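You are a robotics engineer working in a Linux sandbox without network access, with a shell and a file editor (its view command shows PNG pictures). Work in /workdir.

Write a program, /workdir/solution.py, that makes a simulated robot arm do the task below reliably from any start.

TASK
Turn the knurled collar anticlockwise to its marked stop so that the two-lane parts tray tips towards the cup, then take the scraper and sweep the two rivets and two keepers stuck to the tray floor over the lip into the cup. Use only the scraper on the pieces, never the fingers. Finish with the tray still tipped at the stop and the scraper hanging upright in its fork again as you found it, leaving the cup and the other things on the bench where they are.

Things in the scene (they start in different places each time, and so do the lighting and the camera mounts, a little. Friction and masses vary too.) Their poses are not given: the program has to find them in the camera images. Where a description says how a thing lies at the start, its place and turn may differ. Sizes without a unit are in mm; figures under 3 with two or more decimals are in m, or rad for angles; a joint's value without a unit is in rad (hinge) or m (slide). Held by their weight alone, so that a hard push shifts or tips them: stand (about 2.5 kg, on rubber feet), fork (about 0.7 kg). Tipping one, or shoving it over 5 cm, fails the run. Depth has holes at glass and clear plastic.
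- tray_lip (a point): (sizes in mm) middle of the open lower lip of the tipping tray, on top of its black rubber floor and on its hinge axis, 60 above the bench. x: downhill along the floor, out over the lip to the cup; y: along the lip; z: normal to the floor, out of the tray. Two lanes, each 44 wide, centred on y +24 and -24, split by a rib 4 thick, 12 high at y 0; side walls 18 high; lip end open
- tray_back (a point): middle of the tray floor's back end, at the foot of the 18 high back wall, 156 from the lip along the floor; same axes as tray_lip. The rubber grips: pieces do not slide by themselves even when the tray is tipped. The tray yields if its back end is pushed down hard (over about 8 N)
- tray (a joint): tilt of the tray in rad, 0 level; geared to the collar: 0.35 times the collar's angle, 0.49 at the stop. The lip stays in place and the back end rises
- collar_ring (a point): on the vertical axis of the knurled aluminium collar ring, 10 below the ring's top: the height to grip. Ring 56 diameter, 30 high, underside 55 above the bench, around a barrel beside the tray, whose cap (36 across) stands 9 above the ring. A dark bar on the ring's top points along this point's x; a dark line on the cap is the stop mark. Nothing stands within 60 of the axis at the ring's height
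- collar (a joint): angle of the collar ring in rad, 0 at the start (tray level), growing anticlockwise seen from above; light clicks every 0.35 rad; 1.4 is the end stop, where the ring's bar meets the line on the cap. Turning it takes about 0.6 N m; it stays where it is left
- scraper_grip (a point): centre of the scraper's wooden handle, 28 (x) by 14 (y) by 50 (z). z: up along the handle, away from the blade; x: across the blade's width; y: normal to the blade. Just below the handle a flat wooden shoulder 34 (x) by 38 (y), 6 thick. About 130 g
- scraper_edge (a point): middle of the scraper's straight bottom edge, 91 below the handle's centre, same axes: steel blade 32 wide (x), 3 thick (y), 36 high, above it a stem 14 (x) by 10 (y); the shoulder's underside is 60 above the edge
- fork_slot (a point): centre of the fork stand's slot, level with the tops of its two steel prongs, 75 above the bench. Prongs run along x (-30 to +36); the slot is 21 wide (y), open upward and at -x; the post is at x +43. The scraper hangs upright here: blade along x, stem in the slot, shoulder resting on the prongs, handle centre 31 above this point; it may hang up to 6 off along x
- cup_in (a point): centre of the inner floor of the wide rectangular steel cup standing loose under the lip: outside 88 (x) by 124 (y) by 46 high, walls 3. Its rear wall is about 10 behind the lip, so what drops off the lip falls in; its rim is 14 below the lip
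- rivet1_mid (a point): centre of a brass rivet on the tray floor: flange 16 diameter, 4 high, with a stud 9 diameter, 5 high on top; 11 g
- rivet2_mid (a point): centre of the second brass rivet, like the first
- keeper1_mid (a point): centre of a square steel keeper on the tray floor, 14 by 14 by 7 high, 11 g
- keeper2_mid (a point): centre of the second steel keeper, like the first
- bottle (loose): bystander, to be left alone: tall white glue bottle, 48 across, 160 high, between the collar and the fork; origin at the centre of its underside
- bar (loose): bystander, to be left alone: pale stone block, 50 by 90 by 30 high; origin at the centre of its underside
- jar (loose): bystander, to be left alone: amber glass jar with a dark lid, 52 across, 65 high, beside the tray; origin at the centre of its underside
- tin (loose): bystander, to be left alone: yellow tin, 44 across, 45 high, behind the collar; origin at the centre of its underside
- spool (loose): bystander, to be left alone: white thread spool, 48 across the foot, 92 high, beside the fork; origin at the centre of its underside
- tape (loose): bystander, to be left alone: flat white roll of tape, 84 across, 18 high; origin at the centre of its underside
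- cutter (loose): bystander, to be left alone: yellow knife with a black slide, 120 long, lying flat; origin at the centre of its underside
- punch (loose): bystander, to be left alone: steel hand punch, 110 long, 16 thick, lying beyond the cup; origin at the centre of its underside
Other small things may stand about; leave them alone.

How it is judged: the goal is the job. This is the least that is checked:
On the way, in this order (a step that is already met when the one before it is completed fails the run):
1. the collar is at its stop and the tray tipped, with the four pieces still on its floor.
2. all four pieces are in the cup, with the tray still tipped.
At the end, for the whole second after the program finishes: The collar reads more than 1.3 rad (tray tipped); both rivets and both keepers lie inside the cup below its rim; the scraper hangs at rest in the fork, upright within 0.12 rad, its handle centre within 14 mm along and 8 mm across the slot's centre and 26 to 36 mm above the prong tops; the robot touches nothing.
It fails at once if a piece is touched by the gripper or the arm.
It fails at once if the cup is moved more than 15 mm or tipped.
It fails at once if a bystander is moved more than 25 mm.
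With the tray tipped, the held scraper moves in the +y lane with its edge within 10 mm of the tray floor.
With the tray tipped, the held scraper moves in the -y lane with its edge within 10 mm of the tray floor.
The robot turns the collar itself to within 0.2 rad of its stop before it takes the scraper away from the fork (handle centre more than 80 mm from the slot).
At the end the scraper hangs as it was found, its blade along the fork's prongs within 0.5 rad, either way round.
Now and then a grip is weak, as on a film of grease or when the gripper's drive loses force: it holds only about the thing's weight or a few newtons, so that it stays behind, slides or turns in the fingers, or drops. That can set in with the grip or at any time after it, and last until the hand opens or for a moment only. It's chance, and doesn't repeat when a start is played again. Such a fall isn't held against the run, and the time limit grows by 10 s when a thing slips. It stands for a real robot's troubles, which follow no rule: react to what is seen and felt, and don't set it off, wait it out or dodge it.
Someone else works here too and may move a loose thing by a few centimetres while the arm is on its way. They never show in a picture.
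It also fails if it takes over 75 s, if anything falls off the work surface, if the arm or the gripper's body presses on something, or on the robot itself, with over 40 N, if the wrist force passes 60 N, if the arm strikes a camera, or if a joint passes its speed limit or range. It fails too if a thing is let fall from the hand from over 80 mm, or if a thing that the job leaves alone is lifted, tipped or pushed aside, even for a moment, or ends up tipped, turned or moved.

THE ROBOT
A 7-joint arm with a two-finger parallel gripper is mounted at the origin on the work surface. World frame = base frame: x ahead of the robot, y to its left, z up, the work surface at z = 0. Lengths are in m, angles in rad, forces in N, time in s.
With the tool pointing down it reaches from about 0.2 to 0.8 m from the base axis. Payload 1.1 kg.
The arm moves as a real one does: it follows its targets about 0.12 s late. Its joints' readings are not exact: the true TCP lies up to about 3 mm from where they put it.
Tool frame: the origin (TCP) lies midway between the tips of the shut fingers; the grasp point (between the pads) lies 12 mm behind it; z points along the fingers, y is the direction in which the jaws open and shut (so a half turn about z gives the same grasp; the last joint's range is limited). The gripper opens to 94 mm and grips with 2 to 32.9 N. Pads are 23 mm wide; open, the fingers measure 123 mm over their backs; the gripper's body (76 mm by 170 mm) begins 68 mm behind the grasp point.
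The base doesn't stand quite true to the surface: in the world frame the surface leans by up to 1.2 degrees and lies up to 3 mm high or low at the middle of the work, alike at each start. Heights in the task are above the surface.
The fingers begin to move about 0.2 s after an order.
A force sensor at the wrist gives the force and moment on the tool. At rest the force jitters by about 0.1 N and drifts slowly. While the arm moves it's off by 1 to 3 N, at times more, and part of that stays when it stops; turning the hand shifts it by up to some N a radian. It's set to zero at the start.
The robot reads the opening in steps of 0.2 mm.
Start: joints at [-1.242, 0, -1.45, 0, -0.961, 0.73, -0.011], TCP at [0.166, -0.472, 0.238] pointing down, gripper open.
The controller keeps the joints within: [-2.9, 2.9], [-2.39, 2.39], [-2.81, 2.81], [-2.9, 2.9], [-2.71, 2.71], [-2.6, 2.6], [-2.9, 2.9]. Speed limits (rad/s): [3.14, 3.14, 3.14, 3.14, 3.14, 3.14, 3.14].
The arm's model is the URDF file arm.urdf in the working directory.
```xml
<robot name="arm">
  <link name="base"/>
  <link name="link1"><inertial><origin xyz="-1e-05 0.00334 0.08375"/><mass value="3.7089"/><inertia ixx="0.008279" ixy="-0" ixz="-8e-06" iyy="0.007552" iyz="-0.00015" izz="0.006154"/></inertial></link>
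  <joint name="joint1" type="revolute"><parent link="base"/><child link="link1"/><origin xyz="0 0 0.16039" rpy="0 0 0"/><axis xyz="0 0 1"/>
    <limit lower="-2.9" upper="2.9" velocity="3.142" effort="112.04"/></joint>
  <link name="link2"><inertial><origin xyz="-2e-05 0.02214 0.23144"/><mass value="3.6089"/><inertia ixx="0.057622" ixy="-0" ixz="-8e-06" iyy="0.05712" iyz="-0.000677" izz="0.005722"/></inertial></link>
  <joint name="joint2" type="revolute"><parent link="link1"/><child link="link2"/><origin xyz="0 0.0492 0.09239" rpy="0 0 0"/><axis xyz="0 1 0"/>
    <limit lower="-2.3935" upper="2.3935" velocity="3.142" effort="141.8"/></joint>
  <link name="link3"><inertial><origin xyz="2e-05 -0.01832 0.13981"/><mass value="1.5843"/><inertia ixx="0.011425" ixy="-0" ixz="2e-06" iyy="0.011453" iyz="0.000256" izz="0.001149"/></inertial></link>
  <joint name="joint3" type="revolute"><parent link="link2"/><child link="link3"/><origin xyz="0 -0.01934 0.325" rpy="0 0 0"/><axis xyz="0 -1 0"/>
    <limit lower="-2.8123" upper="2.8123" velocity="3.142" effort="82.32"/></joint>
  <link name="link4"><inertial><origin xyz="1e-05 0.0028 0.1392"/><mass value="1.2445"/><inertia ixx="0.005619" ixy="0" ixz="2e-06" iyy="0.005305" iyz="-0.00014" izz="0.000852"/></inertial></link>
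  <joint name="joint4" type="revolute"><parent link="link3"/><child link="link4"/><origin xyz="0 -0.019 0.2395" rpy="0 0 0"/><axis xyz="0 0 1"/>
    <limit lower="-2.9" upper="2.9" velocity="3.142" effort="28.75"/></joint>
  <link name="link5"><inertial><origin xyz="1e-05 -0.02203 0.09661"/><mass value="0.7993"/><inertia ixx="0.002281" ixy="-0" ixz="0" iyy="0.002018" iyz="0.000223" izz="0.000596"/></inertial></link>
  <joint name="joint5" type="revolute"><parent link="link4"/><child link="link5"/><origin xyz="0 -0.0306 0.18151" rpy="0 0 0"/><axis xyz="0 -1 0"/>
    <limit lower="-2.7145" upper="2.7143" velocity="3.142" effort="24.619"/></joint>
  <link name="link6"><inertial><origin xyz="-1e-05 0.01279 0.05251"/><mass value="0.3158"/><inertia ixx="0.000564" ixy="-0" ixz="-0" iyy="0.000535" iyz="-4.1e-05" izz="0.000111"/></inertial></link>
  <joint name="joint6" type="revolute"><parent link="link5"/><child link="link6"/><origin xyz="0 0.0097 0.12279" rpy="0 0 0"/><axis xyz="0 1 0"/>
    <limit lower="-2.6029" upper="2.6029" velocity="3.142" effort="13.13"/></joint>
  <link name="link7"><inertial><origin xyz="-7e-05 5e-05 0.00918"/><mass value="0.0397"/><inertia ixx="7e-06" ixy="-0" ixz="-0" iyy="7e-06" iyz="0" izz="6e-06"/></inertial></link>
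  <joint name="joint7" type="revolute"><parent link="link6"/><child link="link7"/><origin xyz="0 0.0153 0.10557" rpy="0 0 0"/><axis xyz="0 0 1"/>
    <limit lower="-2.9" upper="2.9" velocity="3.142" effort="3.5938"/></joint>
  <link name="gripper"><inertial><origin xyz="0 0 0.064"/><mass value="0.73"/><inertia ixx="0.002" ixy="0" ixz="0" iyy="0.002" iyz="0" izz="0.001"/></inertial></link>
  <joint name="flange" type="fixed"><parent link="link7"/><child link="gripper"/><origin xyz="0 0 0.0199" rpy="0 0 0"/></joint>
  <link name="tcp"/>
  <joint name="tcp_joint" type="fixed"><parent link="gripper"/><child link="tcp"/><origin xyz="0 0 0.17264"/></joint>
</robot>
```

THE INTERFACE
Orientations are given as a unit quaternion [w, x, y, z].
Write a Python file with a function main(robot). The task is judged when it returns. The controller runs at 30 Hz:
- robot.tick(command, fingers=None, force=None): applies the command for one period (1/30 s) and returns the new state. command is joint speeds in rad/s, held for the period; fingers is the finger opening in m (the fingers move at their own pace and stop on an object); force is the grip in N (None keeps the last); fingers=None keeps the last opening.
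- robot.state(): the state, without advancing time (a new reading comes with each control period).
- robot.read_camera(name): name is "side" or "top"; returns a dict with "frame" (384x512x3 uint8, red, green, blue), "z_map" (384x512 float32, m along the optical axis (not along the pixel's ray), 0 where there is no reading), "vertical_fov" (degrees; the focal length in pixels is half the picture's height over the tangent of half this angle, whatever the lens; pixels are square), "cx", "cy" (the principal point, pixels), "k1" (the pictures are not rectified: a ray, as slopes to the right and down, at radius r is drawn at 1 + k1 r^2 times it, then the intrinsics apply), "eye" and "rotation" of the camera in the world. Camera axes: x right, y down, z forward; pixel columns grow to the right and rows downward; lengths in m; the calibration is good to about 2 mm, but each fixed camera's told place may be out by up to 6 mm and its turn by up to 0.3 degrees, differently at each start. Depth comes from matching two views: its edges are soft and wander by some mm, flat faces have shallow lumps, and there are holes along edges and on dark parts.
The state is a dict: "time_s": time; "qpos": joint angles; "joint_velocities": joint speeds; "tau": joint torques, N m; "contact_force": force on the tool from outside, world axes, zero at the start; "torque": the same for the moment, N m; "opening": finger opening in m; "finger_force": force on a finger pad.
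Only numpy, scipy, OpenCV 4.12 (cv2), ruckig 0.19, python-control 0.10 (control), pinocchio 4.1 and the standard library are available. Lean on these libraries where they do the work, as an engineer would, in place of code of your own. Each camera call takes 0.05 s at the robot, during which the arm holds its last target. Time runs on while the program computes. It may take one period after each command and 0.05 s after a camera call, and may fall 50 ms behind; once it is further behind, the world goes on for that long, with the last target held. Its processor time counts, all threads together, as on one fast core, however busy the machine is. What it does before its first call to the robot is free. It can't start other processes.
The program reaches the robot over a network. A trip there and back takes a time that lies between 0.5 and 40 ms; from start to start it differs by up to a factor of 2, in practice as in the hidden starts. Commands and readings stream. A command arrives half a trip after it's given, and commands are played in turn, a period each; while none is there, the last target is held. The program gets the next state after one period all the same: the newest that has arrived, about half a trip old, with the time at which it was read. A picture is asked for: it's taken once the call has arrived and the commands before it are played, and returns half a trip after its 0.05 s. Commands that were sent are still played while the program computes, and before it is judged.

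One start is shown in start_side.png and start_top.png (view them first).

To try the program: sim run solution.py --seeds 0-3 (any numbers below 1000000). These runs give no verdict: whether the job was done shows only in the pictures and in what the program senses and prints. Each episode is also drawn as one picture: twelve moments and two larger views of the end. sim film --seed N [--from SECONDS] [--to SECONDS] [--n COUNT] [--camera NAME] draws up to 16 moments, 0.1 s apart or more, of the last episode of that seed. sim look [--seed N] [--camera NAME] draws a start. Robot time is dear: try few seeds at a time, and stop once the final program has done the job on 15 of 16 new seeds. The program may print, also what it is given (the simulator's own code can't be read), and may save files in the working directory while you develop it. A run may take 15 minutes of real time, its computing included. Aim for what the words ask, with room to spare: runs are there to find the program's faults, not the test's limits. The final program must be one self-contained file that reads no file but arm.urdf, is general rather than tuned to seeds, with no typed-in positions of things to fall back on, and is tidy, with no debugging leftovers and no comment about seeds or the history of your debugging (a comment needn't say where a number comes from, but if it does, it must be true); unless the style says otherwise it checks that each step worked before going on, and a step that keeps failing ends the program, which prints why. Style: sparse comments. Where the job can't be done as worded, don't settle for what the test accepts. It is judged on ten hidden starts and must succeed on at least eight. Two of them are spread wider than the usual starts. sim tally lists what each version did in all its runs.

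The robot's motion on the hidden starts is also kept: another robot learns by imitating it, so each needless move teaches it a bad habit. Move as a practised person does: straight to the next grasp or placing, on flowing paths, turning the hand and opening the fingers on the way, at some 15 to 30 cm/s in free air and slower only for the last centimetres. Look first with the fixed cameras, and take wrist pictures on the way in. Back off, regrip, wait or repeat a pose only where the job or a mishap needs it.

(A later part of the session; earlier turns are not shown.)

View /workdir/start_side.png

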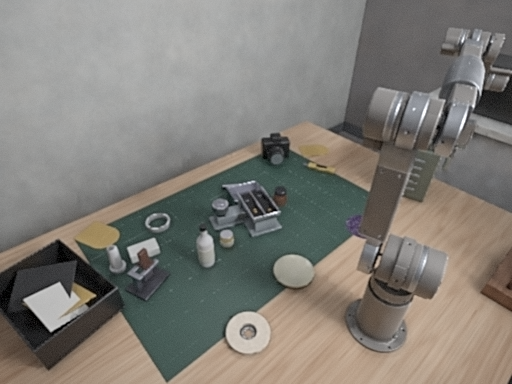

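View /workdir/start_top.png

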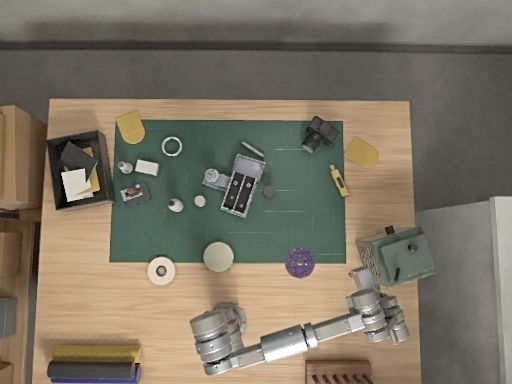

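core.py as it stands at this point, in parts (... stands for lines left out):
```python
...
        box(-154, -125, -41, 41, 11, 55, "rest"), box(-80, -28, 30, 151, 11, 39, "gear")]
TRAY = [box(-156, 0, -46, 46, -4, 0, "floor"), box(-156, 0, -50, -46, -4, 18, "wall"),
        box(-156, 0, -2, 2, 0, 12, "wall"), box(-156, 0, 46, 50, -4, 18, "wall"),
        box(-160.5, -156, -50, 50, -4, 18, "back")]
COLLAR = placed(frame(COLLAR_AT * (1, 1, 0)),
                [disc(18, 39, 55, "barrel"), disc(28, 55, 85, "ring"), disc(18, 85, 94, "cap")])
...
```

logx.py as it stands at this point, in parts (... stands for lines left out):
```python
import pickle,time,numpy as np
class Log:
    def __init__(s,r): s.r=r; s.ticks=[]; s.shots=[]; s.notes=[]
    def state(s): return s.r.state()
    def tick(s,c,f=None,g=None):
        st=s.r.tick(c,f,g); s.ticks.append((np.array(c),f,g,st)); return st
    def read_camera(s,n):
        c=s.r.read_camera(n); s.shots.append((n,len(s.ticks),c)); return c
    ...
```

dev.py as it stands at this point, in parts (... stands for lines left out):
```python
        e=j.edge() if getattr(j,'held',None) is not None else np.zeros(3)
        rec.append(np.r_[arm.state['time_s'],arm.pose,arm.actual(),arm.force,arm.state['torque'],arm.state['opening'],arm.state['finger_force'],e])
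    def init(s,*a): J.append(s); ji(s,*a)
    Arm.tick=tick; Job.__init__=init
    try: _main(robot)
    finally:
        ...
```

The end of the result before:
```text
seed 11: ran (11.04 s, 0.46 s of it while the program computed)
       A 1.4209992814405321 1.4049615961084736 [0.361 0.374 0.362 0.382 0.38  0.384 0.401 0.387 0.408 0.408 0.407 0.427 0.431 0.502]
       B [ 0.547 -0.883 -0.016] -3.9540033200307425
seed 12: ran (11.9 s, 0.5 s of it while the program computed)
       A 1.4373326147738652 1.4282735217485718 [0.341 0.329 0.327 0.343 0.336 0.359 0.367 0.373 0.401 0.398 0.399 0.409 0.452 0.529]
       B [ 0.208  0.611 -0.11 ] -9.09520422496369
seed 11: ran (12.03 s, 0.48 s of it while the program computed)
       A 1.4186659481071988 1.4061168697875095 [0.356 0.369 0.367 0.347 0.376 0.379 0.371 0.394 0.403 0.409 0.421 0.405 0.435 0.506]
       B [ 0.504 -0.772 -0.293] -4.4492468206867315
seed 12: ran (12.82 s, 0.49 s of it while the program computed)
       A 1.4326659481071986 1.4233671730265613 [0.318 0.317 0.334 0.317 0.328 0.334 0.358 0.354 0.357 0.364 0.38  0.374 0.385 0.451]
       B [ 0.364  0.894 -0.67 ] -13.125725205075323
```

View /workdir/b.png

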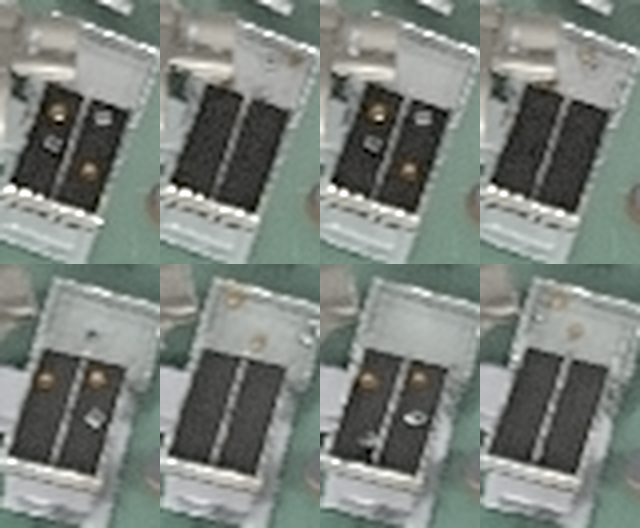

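```bash
cd /workdir; cat core.py armx.py > ca.py; cat > t.py <<'E'
from lg import *
import time
def exc(top,st,lane,tilt):
    grid=np.dstack(np.mgrid[-146+round(12*tilt):-7,-14:15,4:5][:,:,:,0])*MM+lane*Y
    sh=cv2.GaussianBlur(top.colours(apply(tray_frame(st,tilt),grid)).max(-1),(0,0),2.5)
    e=sh-np.median(sh,0); e2=e-np.percentile(e,15,axis=1,keepdims=True)
    return e,e2
T_=[]
for s in (3,4,6,7,9,5,8,10,11,12):
    d,top,side=opn(s); st=d['job']['stand']
    for x in [x for x in d['shots'][4:] if x[0]=='top'][(s in(3,4,7)):]:
        use(top,x); a,_=fit(top,lambda p:stand_shape(p,.49),st,np.array([MM,MM,.01]),2); o=[]; t=[]
        for lane in LANES:
            e,e2=exc(top,a,lane,.49); pk=e.max(1); from scipy.signal import find_peaks; o.append(np.sort(np.r_[0,pk,0][find_peaks(np.r_[0,pk,0],distance=16)[0]])[::-1][:3]); t.append(e)
        print(s,*o); T_.append(cv2.resize(np.hstack(t+[t[0][:,:3]*0+99]),None,fx=2.5,fy=2.5))
    o=[]
    for x in [x for x in d['shots'][4:] if x[0]=='side']:
        use(side,x); r=d['rec'][x[1]-1]
        if r[8]<.2: continue
        b=st if s not in(3,4,7) else a
        for g in (.49,.44):
            t=time.process_time(); o.append(fit(side,lambda p:stand_shape(b,p[0]),[g],np.array([.008]),rounds=10)[0][0]*1e3)
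    print('   tilt',np.array(o),time.process_time()-t)
T_+=[0*T_[0]]*(-len(T_)%11)
cv2.imwrite('b.png',(np.vstack([np.hstack(T_[i:i+11]) for i in range(0,len(T_),11)])*8+60).clip(0,255).astype(np.uint8))
E
python t.py
```

View /workdir/b.png

```text
3 [64.3 22.3  4.3] [82.3 42.8  3.9]
3 [4.8 3.9 3.8] [9.2 7.1 1.4]
   tilt [511.5 440.7 506.1 440.9 505.3 506.5] 0.04778043900000006
4 [59.5 55.4 48.3] [39.8  5.5  4.9]
4 [5.1 5.1 4.7] [7.1 5.8 4.4]
   tilt [521.5 522.  520.5 520.7 520.5 520.7] 0.049470899000000124
6 [31.3 29.4  4.6] [29.1 12.7  2.7]
6 [5.7 5.6 3.7] [5.  3.8 1.8]
   tilt [510.9 511.2 511.3 510.6] 0.03624977400000007
7 [64.3 17.2  8.1] [77.9 70.6  5.4]
7 [64.7 15.3  9.4] [77.2 68.9  3.9]
   tilt [516.  516.3 515.8 516.5] 0.05141273999999996
9 [84.2 44.8  9.4] [73.6 65.4  4.1]
9 [6.9 6.2 3.9] [3.9 3.8 3.6]
   tilt [498.9 471.4 499.7 498.6] 0.0633011739999998
5 [57.3  5.6  4.8] [6.5 5.  3.5]
5 [87.9  5.9  4.2] [9.1 8.3 2. ]
5 [89.1  5.2  4.1] [9.2 7.8 4.6]
Traceback (most recent call last):
  File "/workdir/t.py", line 23, in <module>
    print('   tilt',np.array(o),time.process_time()-t)
                                ~~~~~~~~~~~~~~~~~~~^~
TypeError: unsupported operand type(s) for -: 'float' and 'list'
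```

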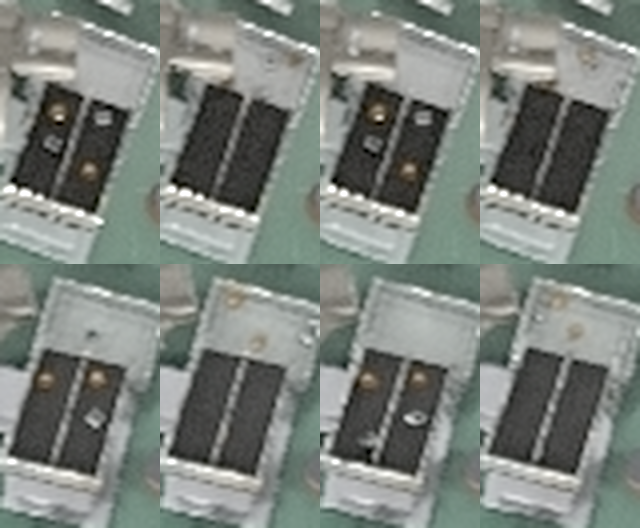

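```bash
cd /workdir; sed -i 's/for s in (3,4,6,7,9,5,8,10,11,12)/for s in (3,4,6,7,9,8,10,11)/; s/    o=\[\]$/    continue/' t.py; python t.py | tail -7
```

View /workdir/b.png

```text
8 [ 95.8  40.  -65.2] [7.2 5.1 2. ]
8 [93.9 40.7 34.5] [7.3 4.3 3.2]
10 [57.   3.   2.9] [5.3 3.8 3. ]
10 [59.9  3.8  3.3] [4.1 3.7 1.5]
10 [62.7  3.8  3.4] [5.  4.4 4.4]
11 [88.7 45.7 12.3] [75.1 73.4  4.4]
11 [13.6  6.1  4.5] [4.3 3.2 2.6]
```

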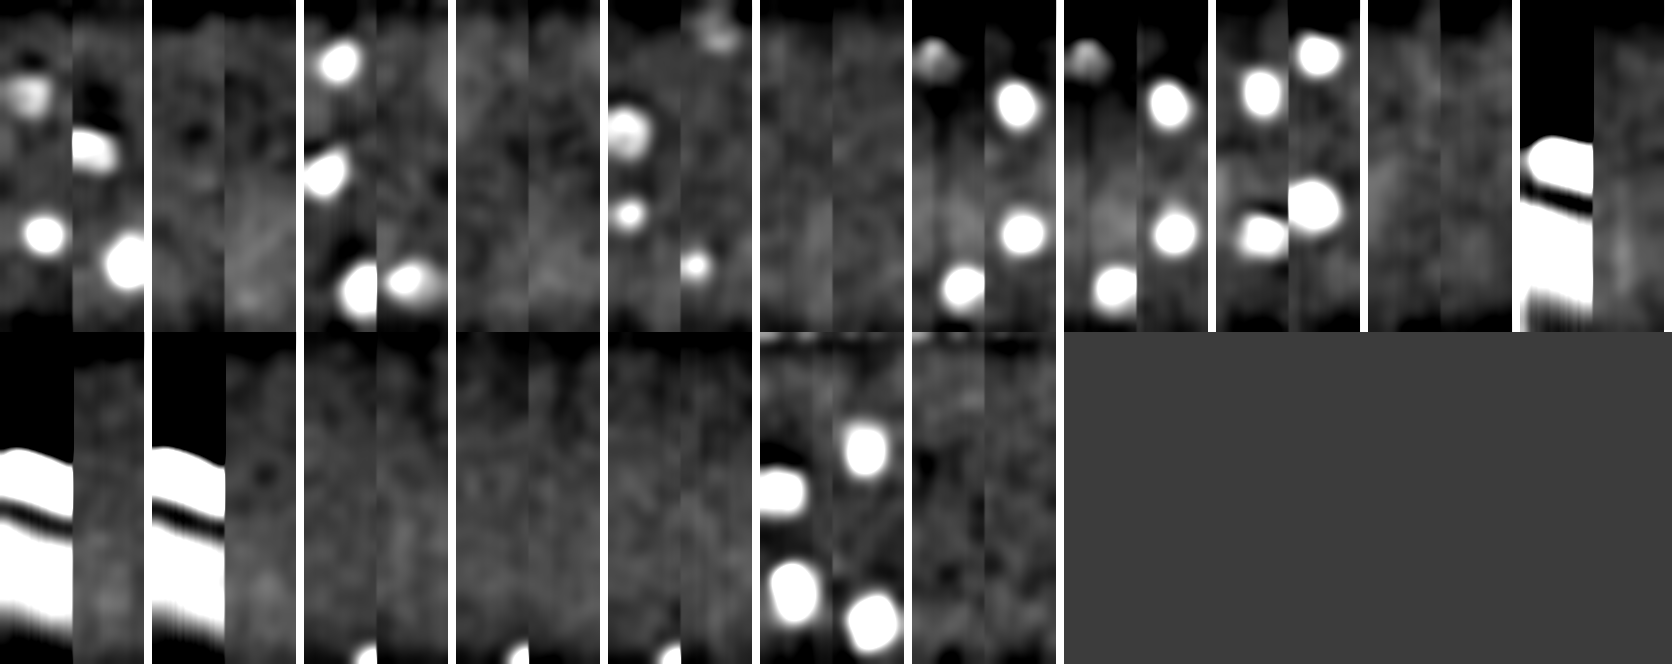

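```bash
cd /workdir; python - <<'E'
s=open('job.py').read()
def rep(a,b):
    global s
    assert s.count(a)==1,(s.count(a),a)
    s=s.replace(a,b)
def between(a,b,new):
    global s
    i=s.index(a); j=s.index(b,i); s=s[:i]+new+s[j:]
rep("{lane: self.rearmost_piece(lane, 0, 20) for lane in LANES}","{lane: min(self.pieces(lane, 0), default=-0.14) for lane in LANES}")
between("    def rearmost_piece","    def hand_error",'''    def pieces(self, lane, tilt):
        """The places along a lane at which something stands out from the rubber in the top picture."""
        first, contrast = (-137, 11) if tilt else (-147, 22)
        grid = np.dstack(np.mgrid[first:-6, -14:15, 4:5][..., 0]) * MM + lane * Y
        shade = self.top.colours(apply(tray_frame(self.top_stand, tilt), grid)).max(-1)
        spots = cv2.morphologyEx(cv2.GaussianBlur(shade, (0, 0), 2.5), cv2.MORPH_TOPHAT, np.ones((29, 1)))
        print("excess", lane, spots.max())
        return grid[spots.max(1) > contrast, 0, 0]

    def uncleared_lanes(self):
        """Takes a top picture of the tipped tray, follows the stand in it and looks for pieces."""
        self.top.shoot()
        self.top_stand, _ = fit(self.top, lambda p: stand_shape(p, TRAY_STOP), self.top_stand, self.STAND_STEPS, rounds=3)
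        print("stand", (self.top_stand - self.stand) * 1e3)
        return [lane for lane in LANES if len(self.pieces(lane, TRAY_STOP))]

    def tray_tilt(self, hand, least=TRAY_STOP - 0.08):
        """The tilt that best explains the side picture; it reads about 0.015 high."""
        tilts = np.arange(least, TRAY_STOP + 0.06, 0.015)
        patch = Patch(self.side, stand_shape(self.stand, tilts[-1]), hidden=hand_shape(hand, 0.08))
        patch.cover(stand_shape(self.stand, tilts[-1]))
        near, misfits = patch.near, []
        for tilt in tilts:
            patch.cover(stand_shape(self.stand, tilt))
            patch.near = near
            patch.weigh(near)
            misfits.append(patch.misfit(patch.explain(patch.picture)[1]))
        best = np.clip(np.argmin(misfits), 1, len(tilts) - 2)
        a, b, c = misfits[best - 1:best + 2]
        tilt = tilts[best] + 0.015 * np.clip((a - c) / (2 * max(a - 2 * b + c, 1e-6)), -1, 1)
        print("tilt", tilt - 0.015, np.array(misfits))
        return tilt - 0.015

    def scraper_hangs(self):
        """Whether the side picture has a handle standing above the fork."""
        P = apply(np.linalg.inv(ground(self.fork)), self.side.points(self.fork[:3] * (1, 1, 0) + 0.1 * Z))
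        return ((abs(P[:, :2]) < (0.026, 0.016)).all(1) & (abs(P[:, 2] - 0.112) < 0.014)).sum() > 15

''')
rep("context = dict(backdrop=backdrop, hidden=placed(hand, HAND_BODY + hand_fittings(0.014)[:2]))","context = dict(backdrop=backdrop, hidden=hand_shape(hand, 0.014))")
rep("hidden=placed(arm.hand(), HAND_BODY + hand_fittings(arm.opening)))","hidden=hand_shape(arm.hand(), arm.opening))")
between("        self.lanes, self.held = list","    # Getting about",'''        self.lanes, self.held, self.slipped, self.weak = list(LANES), None, False, False
        self.fork_error, self.lane_shift = np.zeros(3), 0.0
        self.turned, self.collar, self.tilt = 0.0, None, None

    def run(self):
        for _ in range(8):
            try:
                if self.held is None and self.turned < COLLAR_STOP:
                    self.tip_tray()
                if self.held is None and self.lanes:
                    self.take_scraper()
                if self.held is not None and self.sweep():
                    self.bring_back()
            except Lost:
                print("The scraper has slipped out of the fingers.")
                self.retrieve()
            if self.held is None and not self.lanes and self.turned == COLLAR_STOP:
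                return
        raise Failure("the tray could not be cleared and the scraper hung up")

''')
between("    def carry(","    def close(",'''    def carry(self, pose):
        """One period with the scraper in the hand; returns whether the grip is firm."""
        self.arm.tick(pose)
        if self.arm.state["opening"] < 8 * MM:
            raise Lost
        firm = self.arm.state["finger_force"] > WEAK_GRIP
        self.weak |= not firm
        return firm

    def lower(self, poses, normal, limit, while_firm=False):
        """Follows the poses until something pushes back along normal; returns whether it did."""
        recent = deque([self.arm.force @ normal] * 12, 12)
        for pose in poses:
            if not self.carry(pose) and while_firm:
                break
            push = self.arm.force @ normal
            if push - np.median(recent) > limit:
                return True
            recent.append(push)
        return False

    def release(self, opening):
        arm, gripped = self.arm, self.arm.state["opening"]
        arm.opening = opening
        for _ in range(20):
            if arm.state["opening"] > min(gripped + 5 * MM, opening - MM):
                break
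            arm.tick()

''')
between("        track = []\n","    def turn_collar",'''        track = []
        for _ in range(4):
            if self.turn_collar(track):
                break
            print("The collar slipped in the fingers; gripping it again.")
            scene.side.shoot()
            self.turned = np.clip(scene.tray_tilt(arm.hand(), -0.015) * COLLAR_STOP / TRAY_STOP, 0.01, COLLAR_STOP - 0.05)
            if arm.pose[3] - self.turned > yaw + 0.3:
                arm.move((upright(arm.pose[:3], yaw + self.turned), 0.1))
        else:
            raise Failure("the collar's stop was not reached")
        if self.collar is None:
            # Shut jaws fix the collar's axis in their own direction; over the turn that locates it.
            track = np.array(track)
            jaws = np.c_[np.cos(track[:, 3]), np.sin(track[:, 3])]
            across = (jaws * (track[:, :2] - collar[:2])).sum(1)
            self.collar = collar + np.r_[np.linalg.solve(jaws.T @ jaws + 0.3 * np.eye(2), jaws.T @ across), 0]
            print("miss", (self.collar - collar) * 1e3)
        self.turned = COLLAR_STOP

''')
rep('''            # Side loads make the stand's feet judder, which shakes the pieces loose:
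            # yield to them, and steady the stand by leaning on it.
''','''            # The stand slides easily: give way to side loads, and steady it by leaning on it.
''')
rep("def yield_and_turn(rate, press):","def turn(rate):")
rep("free_force - press,","free_force - 13,")
between("        rate, slack, running","    # The fork",'''        # Brisk until the last hundredths, since on slick rubber the pieces creep once the tray is steep.
        rate, slack, torques, at_stop = 0.0, 0, deque(maxlen=10), False
        while not at_stop and slack < 9 and self.turned < COLLAR_STOP + 0.09:
            left = COLLAR_STOP - 0.012 - self.turned - (arm.pose[3] - arm.actual()[3])
            rate = min(rate + 3 * DT, 1.1, max(0.08, np.sqrt(7 * max(left, 0))))
            step, torque = turn(rate)
            driving = torque > 0.1 and arm.state["finger_force"] > WEAK_GRIP
            slack = 0 if driving else slack + 1
            self.turned += step * driving
            torques.append(torque)
            if driving and arm.state["opening"] < 0.0565:
                track.append(arm.actual())
            rise = torque - np.median(torques)
            at_stop = torque > 1.3 or (self.turned > 1.2 and torque > 0.4 and rise > (0.13 if self.turned > 1.385 else 0.35))
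        print("turned", self.turned, np.array(torques), at_stop)
        arm.pose[3] = arm.actual()[3]
        arm.tick(arm.pose)
        self.release(0.082)
        arm.compliant = False
        return at_stop

''')
between("    def take_scraper","    def holding_at",'''    def grasp(self):
        return raised(pose_of(self.hanging(), self.fork_yaw()), -4 * MM)

    def take_scraper(self):
        arm, scene = self.arm, self.scene
        if np.linalg.norm(self.grasp()[:3] - arm.pose[:3]) > 0.02:
            hover = raised(self.grasp(), 0.08)
            if np.linalg.norm(hover - arm.pose) > 0.02:
                for pose in flowing(arm.pose, self.route(hover, max(0, 0.14 - arm.pose[2])), 0.55):
                    if pose[2] > 0.125:
                        arm.opening = 0.045
                    arm.tick(pose)
            self.fork_error = scene.hand_error(arm.hand, arm.opening)
            hand = frame(self.fork_error) @ arm.hand()
            seen = refit(scene.side, fork_shape, scene.fork, scene.FORK_STEPS, scene.fork_misfit, hidden=hand_shape(hand, arm.opening))
            if np.linalg.norm((seen - scene.fork)[[0, 1, 3]]) > 3 * MM:
                scene.fork = seen
            if not scene.scraper_hangs():
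                raise Lost
            arm.move((raised(self.grasp(), 0.055), 0.17), (raised(self.grasp(), 0.015), 0.17), (self.grasp(), 0.08), ease=0.3)
        else:
            arm.move((self.grasp(), 0.05), ease=0.2)
        if self.tilt is None:
            arm.opening = 0.0
            arm.tick()
            self.tilt = scene.tray_tilt(hand)
            if not scene.uncleared_lanes():
                print("The pieces have slid off the tray by themselves; sweeping both lanes all the same.")
        if abs(self.close(FULL_GRIP) - 0.014) > 4 * MM:
            print("The scraper's handle is not between the fingers.")
        elif self.tilt < TRAY_STOP - 0.05:
            print("The tray is not fully tipped.")
            self.turned, self.tilt = self.tilt * COLLAR_STOP / TRAY_STOP, None
        else:
            self.held = frame(apply(np.linalg.inv(arm.hand()), self.hanging()[:3, 3]) * (0, 1, 1))
            self.slipped = self.weak = False
            return
        self.release(0.045)
        arm.move((raised(self.grasp(), 0.08), 0.2))

''')
between("    def bring_back","    def check_grip",'''    def bring_back(self):
        """Carries the scraper to its fork and hangs it up, unless a lane needs sweeping again."""
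        arm, scene = self.arm, self.scene
        self.carry_to_fork(0.04)
        if not self.weak:
            self.inspect_tray()
            if self.lanes and not self.slipped and self.turned == COLLAR_STOP:
                return
        self.put_away()
        if self.weak:
            self.inspect_tray()

    def carry_to_fork(self, lift):
        hover = raised(self.holding_at(self.hanging()), 0.1)
        for pose in flowing(self.arm.pose, self.route(hover, lift), 0.55):
            self.carry(pose)
        self.scene.side.shoot()

    def inspect_tray(self):
        self.lanes = self.scene.uncleared_lanes()
        tilt = self.scene.tray_tilt(self.arm.hand())
        if self.lanes:
            print("Pieces are left on the tray.")
        if tilt < self.tilt - 0.016:
            print("The tray has sunk.")
            self.turned = COLLAR_STOP * (1 - (self.tilt - tilt) / TRAY_STOP)

    def put_away(self):
        arm, scene = self.arm, self.scene
        self.check_grip(self.fork_error, self.empty_fork_view)
        hand = frame(self.fork_error) @ arm.hand()
        seen = refit(scene.side, fork_shape, scene.fork[:3], scene.FORK_STEPS[:3], scene.fork_misfit,
                     hidden=hand_shape(hand, 0.014) + placed(hand @ self.held, SCRAPER))
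        if np.linalg.norm(seen[:2] - scene.fork[:2]) > 5 * MM:
            scene.fork[:3] = seen
        self.hang(0.008 if self.slipped or self.weak else 0.003)
        arm.move((arm.pose + np.r_[0.08 * arm.hand()[:3, 2], 0, 0, 0], 0.2))
        scene.side.shoot()
        if not scene.scraper_hangs():
            raise Lost

''')
between("    def hang(self","    def retrieve",'''    def hang(self, doubt):
        """Lowers the scraper into the slot until its shoulder meets the prongs, and lets go."""
        arm = self.arm
        home = self.holding_at(self.hanging())
        above = max(arm.pose[2] - home[2] - 0.006, 0)
        legs = [(raised(home, above), 0.12), (raised(home, min(doubt + 0.012, above)), 0.12),
                (raised(home, min(doubt, above)), 0.05), (raised(home, -min(2 * doubt, 0.008)), 0.014)]
        arm.grip = 12
        print("hang", self.lower(flowing(arm.pose, legs, 0.3), Z, 3.0), (arm.actual()[2] - home[2]) * 1e3)
        arm.tick(np.r_[arm.pose[:2], arm.actual()[2], arm.pose[3:]])
        self.release(0.045)
        self.held = None

''')
between("    def sweep(self","def main",'''    def sweep(self):
        """Returns False if the scraper had to be set back on the way out of its fork."""
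        arm, scene = self.arm, self.scene
        gaps = {lane: min(scene.rearmost[lane] + TRAY_LENGTH, 0.028) for lane in self.lanes}
        self.floor = None
        # The floor is felt for in the first lane, so begin where there is room behind the pieces.
        for lane in sorted(gaps, key=lambda k: -min(gaps[k], 0.02)):
            x = max(gaps[lane] / 2, 0.006) - TRAY_LENGTH
            if self.floor is None:
                in_slot = np.linalg.norm(arm.pose[:3] - self.grasp()[:3]) < 0.03
                legs = [(raised(arm.pose, 0.012), 0.1)] if in_slot else []
                for pose in flowing(arm.pose, legs + self.route(self.blade_at(x, lane, 0.06), 0.085 * in_slot), 0.55):
                    if not self.carry(pose) and in_slot and pose[2] < HANDLE_HEIGHT + 0.075:
                        print("The grip is weak; setting the scraper back.")
                        self.hang(0.001)
                        return False
                scene.side.shoot()
                self.empty_fork_view = scene.side.rgb
                self.check_grip(apply(ground(scene.stand), COLLAR_AT) - self.collar, scene.first_side)
                legs = []
            else:
                place = self.edge() - self.lane_shift * Y
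                legs = [(self.blade_at(*place[:2], 0.038), 0.16), (self.blade_at(x + 0.006, lane, 0.038), 0.25)]
            self.push(self.enter_lane(legs, x, lane), lane)
        return True

    def enter_lane(self, legs, x, lane):
        """Sets the edge down behind the pieces; the first time it feels for the floor."""
        arm, tray = self.arm, self.tray()
        for _ in range(5):
            known = self.floor is not None
            floor = self.floor if known else 0.0
            heights = [(0.026, 0.1), (1.5 * MM, 0.04)] if known else [(0.026, 0.12), (0.006, 0.04), (-0.012, 0.014)]
            path = flowing(arm.pose, legs + [(self.blade_at(x, lane, floor + h), speed) for h, speed in heights], 0.3)
            near = max(np.flatnonzero((path[:, :3] - path[-1, :3]) @ tray[:3, 2] > floor + 0.026 - heights[-1][0]), default=0)
            for pose in path[:near]:
                self.carry(pose)
            touched = self.lower(path[near:], tray[:3, 2], 2.2, while_firm=True)
            height = self.edge()[2]
            print("touch", touched, self.edge() * 1e3)
            if self.weak:
                self.floor = floor
                self.regrip(x, lane)
                return x
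            if touched:
                arm.tick(self.blade_at(x, lane, height + MM))
            elif not known:
                raise Failure("the blade does not meet the tray's floor")
            if not touched or height - floor < (0.003 if known else 0.007):
                self.floor = floor if known else height
                return x
            print(f"The blade met something {(height - floor) / MM:.0f} mm above the floor.")
            legs = [(self.blade_at(x, lane, height + 0.008), 0.06)]
            if height - floor > 0.015:  # a wall
                x, self.lane_shift = x + 1.5 * MM, self.lane_shift - 4 * MM * np.sign(lane)
            elif height - floor > 0.0095:  # the rib
                self.lane_shift += 4 * MM * np.sign(lane)
            else:  # a piece
                x = max(x - 3 * MM, 3 * MM - TRAY_LENGTH)
        raise Failure("the blade does not get down into the lane")

    def regrip(self, x, lane):
        """Stands the scraper on the tray's floor and takes a fresh grip."""
        arm = self.arm
        print("The grip is weak; taking a fresh one.")
        self.lower(flowing(arm.pose, [(self.blade_at(x, lane, self.floor), 0.04)], 0.2), self.tray()[:3, 2], 2.5)
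        self.release(0.024)
        self.held = frame(4 * MM * Z)
        arm.move((self.blade_at(x, lane, self.floor), 0.05), ease=0.2)
        self.close(FULL_GRIP)
        self.slipped, self.weak = True, False

    def push(self, x, lane):
        """Sweeps to the lip just above the floor, giving way to the floor and the walls."""
        arm, axes = self.arm, self.tray()[:3, :3]
        height, lift = self.floor + 1.5 * MM, 0.0
        legs = [(np.array([x + 0.004, height]), 0.04), (np.array([0.005, height]), 0.085)]
        for k, (x, height) in enumerate(flowing((x, max(self.edge()[2], height)), legs, 0.25)):
            if not self.carry(self.blade_at(x, lane, height + lift)) and x < -0.006:
                self.regrip(x, lane)
                return self.push(x, lane)
            if k <= 8:
                free_force, free_moment = arm.force, arm.moment
            side = (arm.moment - free_moment) @ axes[:, 0] / 0.27
            self.lane_shift += DT * 4 * MM * beyond(side, 0.8)
            lift = max(0, lift + DT * 4 * MM * (max((arm.force - free_force) @ axes[:, 2], 2) - 3))
        print("shift", self.lane_shift * 1e3, lift * 1e3)


''')
rep('''    def retrieve(self):
        raise Failure("lost")
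''','''    def retrieve(self):
        arm, scene = self.arm, self.scene
        self.held, arm.opening = None, 0.045
        arm.wait(0.6)
        scene.side.shoot()
        if scene.scraper_hangs():
            return
        places = [raised(self.grasp(), 0.15), upright(self.tray()[:3, 3] + 0.2 * Z, self.tray_yaw)]
        arm.move(*self.route(max(places, key=lambda p: np.linalg.norm(p[:2] - arm.pose[:2])), 0.03), ease=0.55)
        scene.top.shoot(2)
        scene.side.shoot(2)
        raise Failure("lost")
''')
open('job.py','w').write(s)
s=open('core.py').read()
rep("@cache\n","def hand_shape(hand, opening):\n    return placed(hand, HAND_BODY + hand_fittings(opening))\n\n\n@cache\n")
rep("box(-160.5, -156, -50, 50, -4, 18","box(-160.5, -156, -50, 50, -3, 18")
open('core.py','w').write(s)
s=open('logx.py').read()
s=s.replace("        st=s.r.tick(c,f,g);","        f,g=s.fault(f,g); st=s.r.tick(c,f,g);").replace("    def state(s)","    def fault(s,f,g): return f,g\n    def state(s)")
open('logx.py','w').write(s)
s=open('dev.py').read()
s=s.replace("    Arm.tick=tick;","""    if 'FAULT' in globals(): robot.fault=lambda f,g:FAULT(J[0],f,g)
    Arm.tick=tick;""")
open('dev.py','w').write(s)
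s=open('fake.py').read()
s=s.replace("S.Scene.look_at_tray=lambda s:.49","S.Scene.tray_tilt=lambda *a:.49; S.Scene.uncleared_lanes=lambda s:[]; S.Scene.scraper_hangs=lambda s:True").replace("S.Job.turn_collar=tc","""S.Job.turn_collar=tc
lo=S.Job.lower
def lower(j,poses,n,l,while_firm=False):
    lo(j,poses[:-22] if while_firm and j.floor is None else poses,n,l); return j.floor is None
S.Job.lower=lower""").replace("range(16)","(0,6,11)")
open('fake.py','w').write(s)
E
cat core.py armx.py job.py > sol0.py; python fake.py sol0 && { cat core.py armx.py job.py logx.py dev.py > exp.py; cat core.py armx.py > ca.py; ./run.sh exp.py 13-20 | grep -v -E "drawn|excess 0|refit|rear"; python ov.py {13..20}; python tr.py {13..20}; }
```

View /workdir/a.png

View /workdir/b.png

```text
0 24.633333333333333 [-1.24 -0.09 -1.58 -0.06 -1.29  0.59 -1.73] [ 0.49  0.77 -0.62  0.05 -0.69  1.09  0.2   1.05] [-101.  -94.] 0.173
6 25.0 [-1.24 -0.11 -1.6  -0.15 -1.36  0.36 -1.93] [ 0.7   0.84 -0.5   0.06 -0.73  1.22  0.36  1.05] [ -99. -142.] 0.177
11 26.0 [-1.24 -0.08 -1.57 -0.   -1.46  0.38 -1.59] [ 0.85  0.96 -0.32  0.13 -0.71  1.34  0.58  1.05] [ -90. -104.] 0.119
seed 13: ran (28.54 s, 0.78 s of it while the program computed)
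  peaks (forces smoothed over 0.04 s; joint_speed as a share of its limit): {'wrist_N': 24.21, 'joint_speed': 0.37}
  printed:
    excess -0.024 83.942604
    hand [ 3.306 -1.331 -0.722] 49
    turned 1.4058265433296997 [0.526 0.486 0.53  0.54  0.565 0.566 0.586 0.586 0.679 0.774] True
    miss [ 4.621 -5.827  0.   ]
    hand [-4.922  5.252  3.581] 132
    tilt 0.495382248889655 [0.732 0.737 0.741 0.737 0.729 0.718 0.709 0.704 0.725 0.754]
    stand [ -1.593  -0.468 -13.385]
    excess -0.024 62.50043
    in hand [-2.597  5.039 25.984] 5.092750582308097 0.28372976
    in hand again [-2.51   5.087 25.329] 5.136086445447623 0.2804931
    touch True [-141.832   23.524   -3.848]
    shift 0.0 0.0
    touch False [-142.067  -24.101   -1.221]
    shift 0.0 0.0
    stand [ -1.771  -0.141 -13.238]
    excess -0.024 4.6287575
    tilt 0.49545072158798587 [0.735 0.743 0.747 0.744 0.738 0.729 0.722 0.716 0.739 0.767]
    in hand [-1.673  2.233 11.134] 2.3500293818307374 1.0483688
    in hand again [-13.814   3.751 -40.972] 17.810276153206953 0.9291946
    The scraper has moved in the fingers.
    hang True 3.7854191309822234
    Done: the tray is tipped and clear, and the scraper hangs in its fork.
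seed 14: ran (27.47 s, 0.53 s of it while the program computed)
  peaks (forces smoothed over 0.04 s; joint_speed as a share of its limit): {'wrist_N': 23.7, 'joint_speed': 0.4}
  printed:
    excess -0.024 84.27524
    hand [ 1.716 -1.176  4.31 ] 64
    turned 1.4040807849959358 [0.412 0.38  0.354 0.384 0.402 0.415 0.446 0.457 0.465 0.557] True
    miss [ 3.856 -4.538  0.   ]
    hand [-3.993  5.613 -0.098] 144
    tilt 0.459210758022964 [0.403 0.402 0.403 0.402 0.401 0.401 0.401 0.401 0.403 0.411]
    stand [-0.603 -0.342 -3.075]
    excess -0.024 52.36618
    in hand [ -1.07    3.365 -19.365] 4.360820026037347 0.19800748
    touch True [-141.732   23.97    -1.207]
    shift 0.0 0.0
    touch False [-142.521  -24.632    1.047]
    shift 0.0 0.0
    stand [-0.568 -0.59  -3.216]
    excess -0.024 4.726797
    tilt 0.4992055413895288 [0.407 0.405 0.404 0.402 0.399 0.399 0.398 0.396 0.399 0.412]
    in hand [-1.701  0.954 10.221] 1.2566644327492198 0.42545995
    hang True 0.06331726685265826
    Done: the tray is tipped and clear, and the scraper hangs in its fork.
seed 15: ran (28.09 s, 0.58 s of it while the program computed)
  peaks (forces smoothed over 0.04 s; joint_speed as a share of its limit): {'wrist_N': 22.3, 'joint_speed': 0.37}
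  printed:
    excess -0.024 100.56658
    hand [ 2.826 -2.177 -2.867] 56
    turned 1.4055543593460125 [0.481 0.454 0.47  0.482 0.509 0.521 0.525 0.536 0.6   0.706] True
    miss [ 5.09  -3.152  0.   ]
    hand [-3.062  5.988  3.152] 232
    tilt 0.5008187539060601 [0.729 0.743 0.754 0.753 0.755 0.746 0.732 0.723 0.731 0.761]
    stand [0.411 0.98  3.486]
    excess -0.024 3.6405525
    The pieces have slid off the tray by themselves; sweeping both lanes all the same.
    in hand [ -0.401   3.133 -13.257] 3.508911966528189 0.36504963
    touch True [-141.758   23.062   -2.181]
    shift 0.0 0.0
    touch False [-142.032  -24.275    0.526]
    shift 0.0 0.0
    stand [0.194 1.928 5.916]
    excess -0.024 3.948143
    tilt 0.4992204764275813 [0.71  0.725 0.736 0.735 0.736 0.729 0.716 0.707 0.718 0.749]
    in hand [  3.499  -3.38  -74.718] 4.356558448657067 0.34051475
    hang True 0.016791372707575247
    Done: the tray is tipped and clear, and the scraper hangs in its fork.
seed 16: ran (28.79 s, 0.57 s of it while the program computed)
  peaks (forces smoothed over 0.04 s; joint_speed as a share of its limit): {'wrist_N': 21.52, 'joint_speed': 0.36}
  printed:
    excess -0.024 104.35408
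    hand [ 3.399 -5.654  1.389] 64
    turned 1.40591218065578 [0.473 0.474 0.481 0.504 0.519 0.536 0.547 0.545 0.61  0.728] True
    miss [ 4.311 -3.18   0.   ]
    hand [-3.852  1.013 -0.713] 147
    tilt 0.4975788777228446 [0.7   0.714 0.721 0.724 0.72  0.708 0.693 0.684 0.702 0.742]
    stand [ -2.192  -0.314 -11.708]
    excess -0.024 80.87728
    in hand [ -0.453   2.635 -17.127] 3.283198881356245 0.23392043
    touch True [-141.782   23.764   -0.391]
    shift 0.0 0.0
    touch True [-149.94   -24.874    4.959]
    The blade met something 5 mm above the floor.
    touch False [-152.934  -23.892    2.756]
    shift 0.0 0.0
    stand [ -1.764  -0.414 -10.895]
    excess -0.024 3.1586304
    tilt 0.4965245395433159 [0.7   0.715 0.72  0.721 0.714 0.7   0.681 0.671 0.699 0.745]
    in hand [  1.768  -0.174 -36.929] 1.473234249048359 0.4199676
    hang True 0.11176984025595971
    Done: the tray is tipped and clear, and the scraper hangs in its fork.
seed 17: ran (26.87 s, 0.53 s of it while the program computed)
  peaks (forces smoothed over 0.04 s; joint_speed as a share of its limit): {'wrist_N': 19.45, 'joint_speed': 0.36}
  printed:
    excess -0.024 101.31511
    hand [-4.912  3.203  3.998] 85
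    turned 1.4042104406321703 [0.253 0.25  0.277 0.293 0.301 0.308 0.317 0.342 0.331 0.439] True
    miss [ 0.717 -1.162  0.   ]
    hand [-0.268 -0.027  0.97 ] 177
    tilt 0.49601729726418864 [1.11  1.089 1.067 1.037 1.011 0.971 0.926 0.904 0.977 1.075]
    stand [-0.257  0.423 -0.562]
    excess -0.024 4.9042435
    The pieces have slid off the tray by themselves; sweeping both lanes all the same.
    in hand [1.677 2.208 7.794] 3.2326480242069318 0.36040342
    touch True [-141.823   23.981   -0.835]
    shift 0.0 0.0
    touch False [-149.131  -24.264    1.803]
    shift 0.0 0.0
    stand [-0.287  0.531 -0.329]
    excess -0.024 3.5683365
    tilt 0.49522988265380274 [1.106 1.086 1.064 1.033 1.01  0.972 0.927 0.91  0.986 1.082]
    in hand [-1.191  2.331 12.12 ] 2.3397494313619243 0.41065317
    hang True 0.05881995433541787
    Done: the tray is tipped and clear, and the scraper hangs in its fork.
seed 18: ran (35.68 s, 0.67 s of it while the program computed)
  peaks (forces smoothed over 0.04 s; joint_speed as a share of its limit): {'wrist_N': 19.73, 'joint_speed': 0.36}
  printed:
    excess -0.024 108.85751
    hand [ 4.682  2.036 -3.85 ] 55
    turned 1.4062949552931872 [0.566 0.57  0.587 0.587 0.602 0.613 0.602 0.625 0.705 0.795] True
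    miss [ 6.894 -3.773  0.   ]
    hand [-2.312  0.895  3.478] 118
    tilt 0.4150872331485152 [0.719 0.718 0.718 0.72  0.721 0.72  0.722 0.725 0.73  0.737]
    stand [-0.91   0.057 -7.89 ]
    excess -0.024 5.288498
    The pieces have slid off the tray by themselves; sweeping both lanes all the same.
    The tray is not fully tipped.
    hand [-4.126  0.475  2.346] 73
    turned 1.2040915271982588 [-0.077 -0.083 -0.078  0.172  0.586  0.915  1.332] True
    hand [1.975 0.77  0.617] 113
    tilt 0.4705571322399192 [0.704 0.701 0.699 0.701 0.701 0.698 0.7   0.706 0.707 0.709]
    stand [0.146 0.724 0.121]
    excess -0.024 4.6647778
    The pieces have slid off the tray by themselves; sweeping both lanes all the same.
    in hand [-10.074   2.585 111.224] 3.1177135491140144 0.3879781
    touch True [-141.887   23.813   -1.107]
    shift 2.605043650762859 0.0
    touch False [-142.604  -22.113    1.144]
    shift 2.605043650762859 0.0
    stand [0.414 0.985 0.071]
    excess -0.024 4.653404
    tilt 0.47373093225061896 [0.741 0.736 0.734 0.734 0.733 0.728 0.729 0.733 0.733 0.739]
    in hand [ -3.596   0.92  103.191] 5.60914868790774 0.49091431
    in hand again [ -4.163   0.876 108.339] 5.496378962096011 0.48251635
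    hang True 0.07659015456705498
    Done: the tray is tipped and clear, and the scraper hangs in its fork.
seed 19: ran (28.29 s, 0.56 s of it while the program computed)
  peaks (forces smoothed over 0.04 s; joint_speed as a share of its limit): {'wrist_N': 18.39, 'joint_speed': 0.36}
  printed:
    excess -0.024 75.39435
    hand [3.275 4.738 5.041] 82
    turned 1.4045830438145195 [0.362 0.357 0.392 0.389 0.383 0.395 0.401 0.426 0.431 0.543] True
    miss [-0.499 -1.16   0.   ]
    hand [-0.718 -1.12   0.253] 211
    tilt 0.4957043128088118 [1.128 1.123 1.108 1.089 1.063 1.03  0.985 0.966 1.035 1.111]
    stand [-1.065 -0.353 -7.104]
    excess -0.024 94.208954
    in hand [2.412 2.55  7.414] 3.987595936675967 0.46336257
    touch True [-141.729   23.826   -1.102]
    shift 0.0 0.0
    touch False [-141.817  -25.256    1.48 ]
    shift 0.0 0.0
    stand [-1.246 -0.504 -7.917]
    excess -0.024 3.3029976
    tilt 0.49558190209791075 [1.116 1.109 1.091 1.069 1.045 1.008 0.958 0.939 1.015 1.096]
    in hand [  4.045   0.381 -13.972] 2.8457920259632 0.5863497
    hang True 0.04729471237982508
    Done: the tray is tipped and clear, and the scraper hangs in its fork.
seed 20: ran (27.55 s, 0.56 s of it while the program computed)
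  peaks (forces smoothed over 0.04 s; joint_speed as a share of its limit): {'wrist_N': 20.5, 'joint_speed': 0.37}
  printed:
    excess -0.024 96.92853
    hand [ 0.503 -2.967  4.515] 79
    turned 1.4044040946729246 [0.274 0.264 0.264 0.242 0.286 0.289 0.323 0.313 0.315 0.436] True
    miss [ 0.927 -0.89   0.   ]
    hand [-2.158 -0.556 -1.693] 133
    tilt 0.497878049965948 [0.86  0.855 0.85  0.84  0.832 0.82  0.805 0.791 0.815 0.863]
    stand [-0.416 -0.129  1.579]
    excess -0.024 72.27988
    in hand [-0.681  1.342 -0.771] 1.5364758133282013 0.5046813
    touch True [-142.878   23.689   -0.338]
    shift 0.0 0.0
    touch False [-142.29   -24.385    2.256]
    shift 0.0 0.0
    stand [-0.614 -0.255  0.701]
    excess -0.024 3.5825233
    tilt 0.49607290560379635 [0.846 0.84  0.834 0.825 0.817 0.807 0.792 0.782 0.815 0.867]
    in hand [ 0.588  0.153 20.734] 2.4094625771162583 0.27789456
    hang True 0.06803652019510276
    Done: the tray is tipped and clear, and the scraper hangs in its fork.
8 run
```

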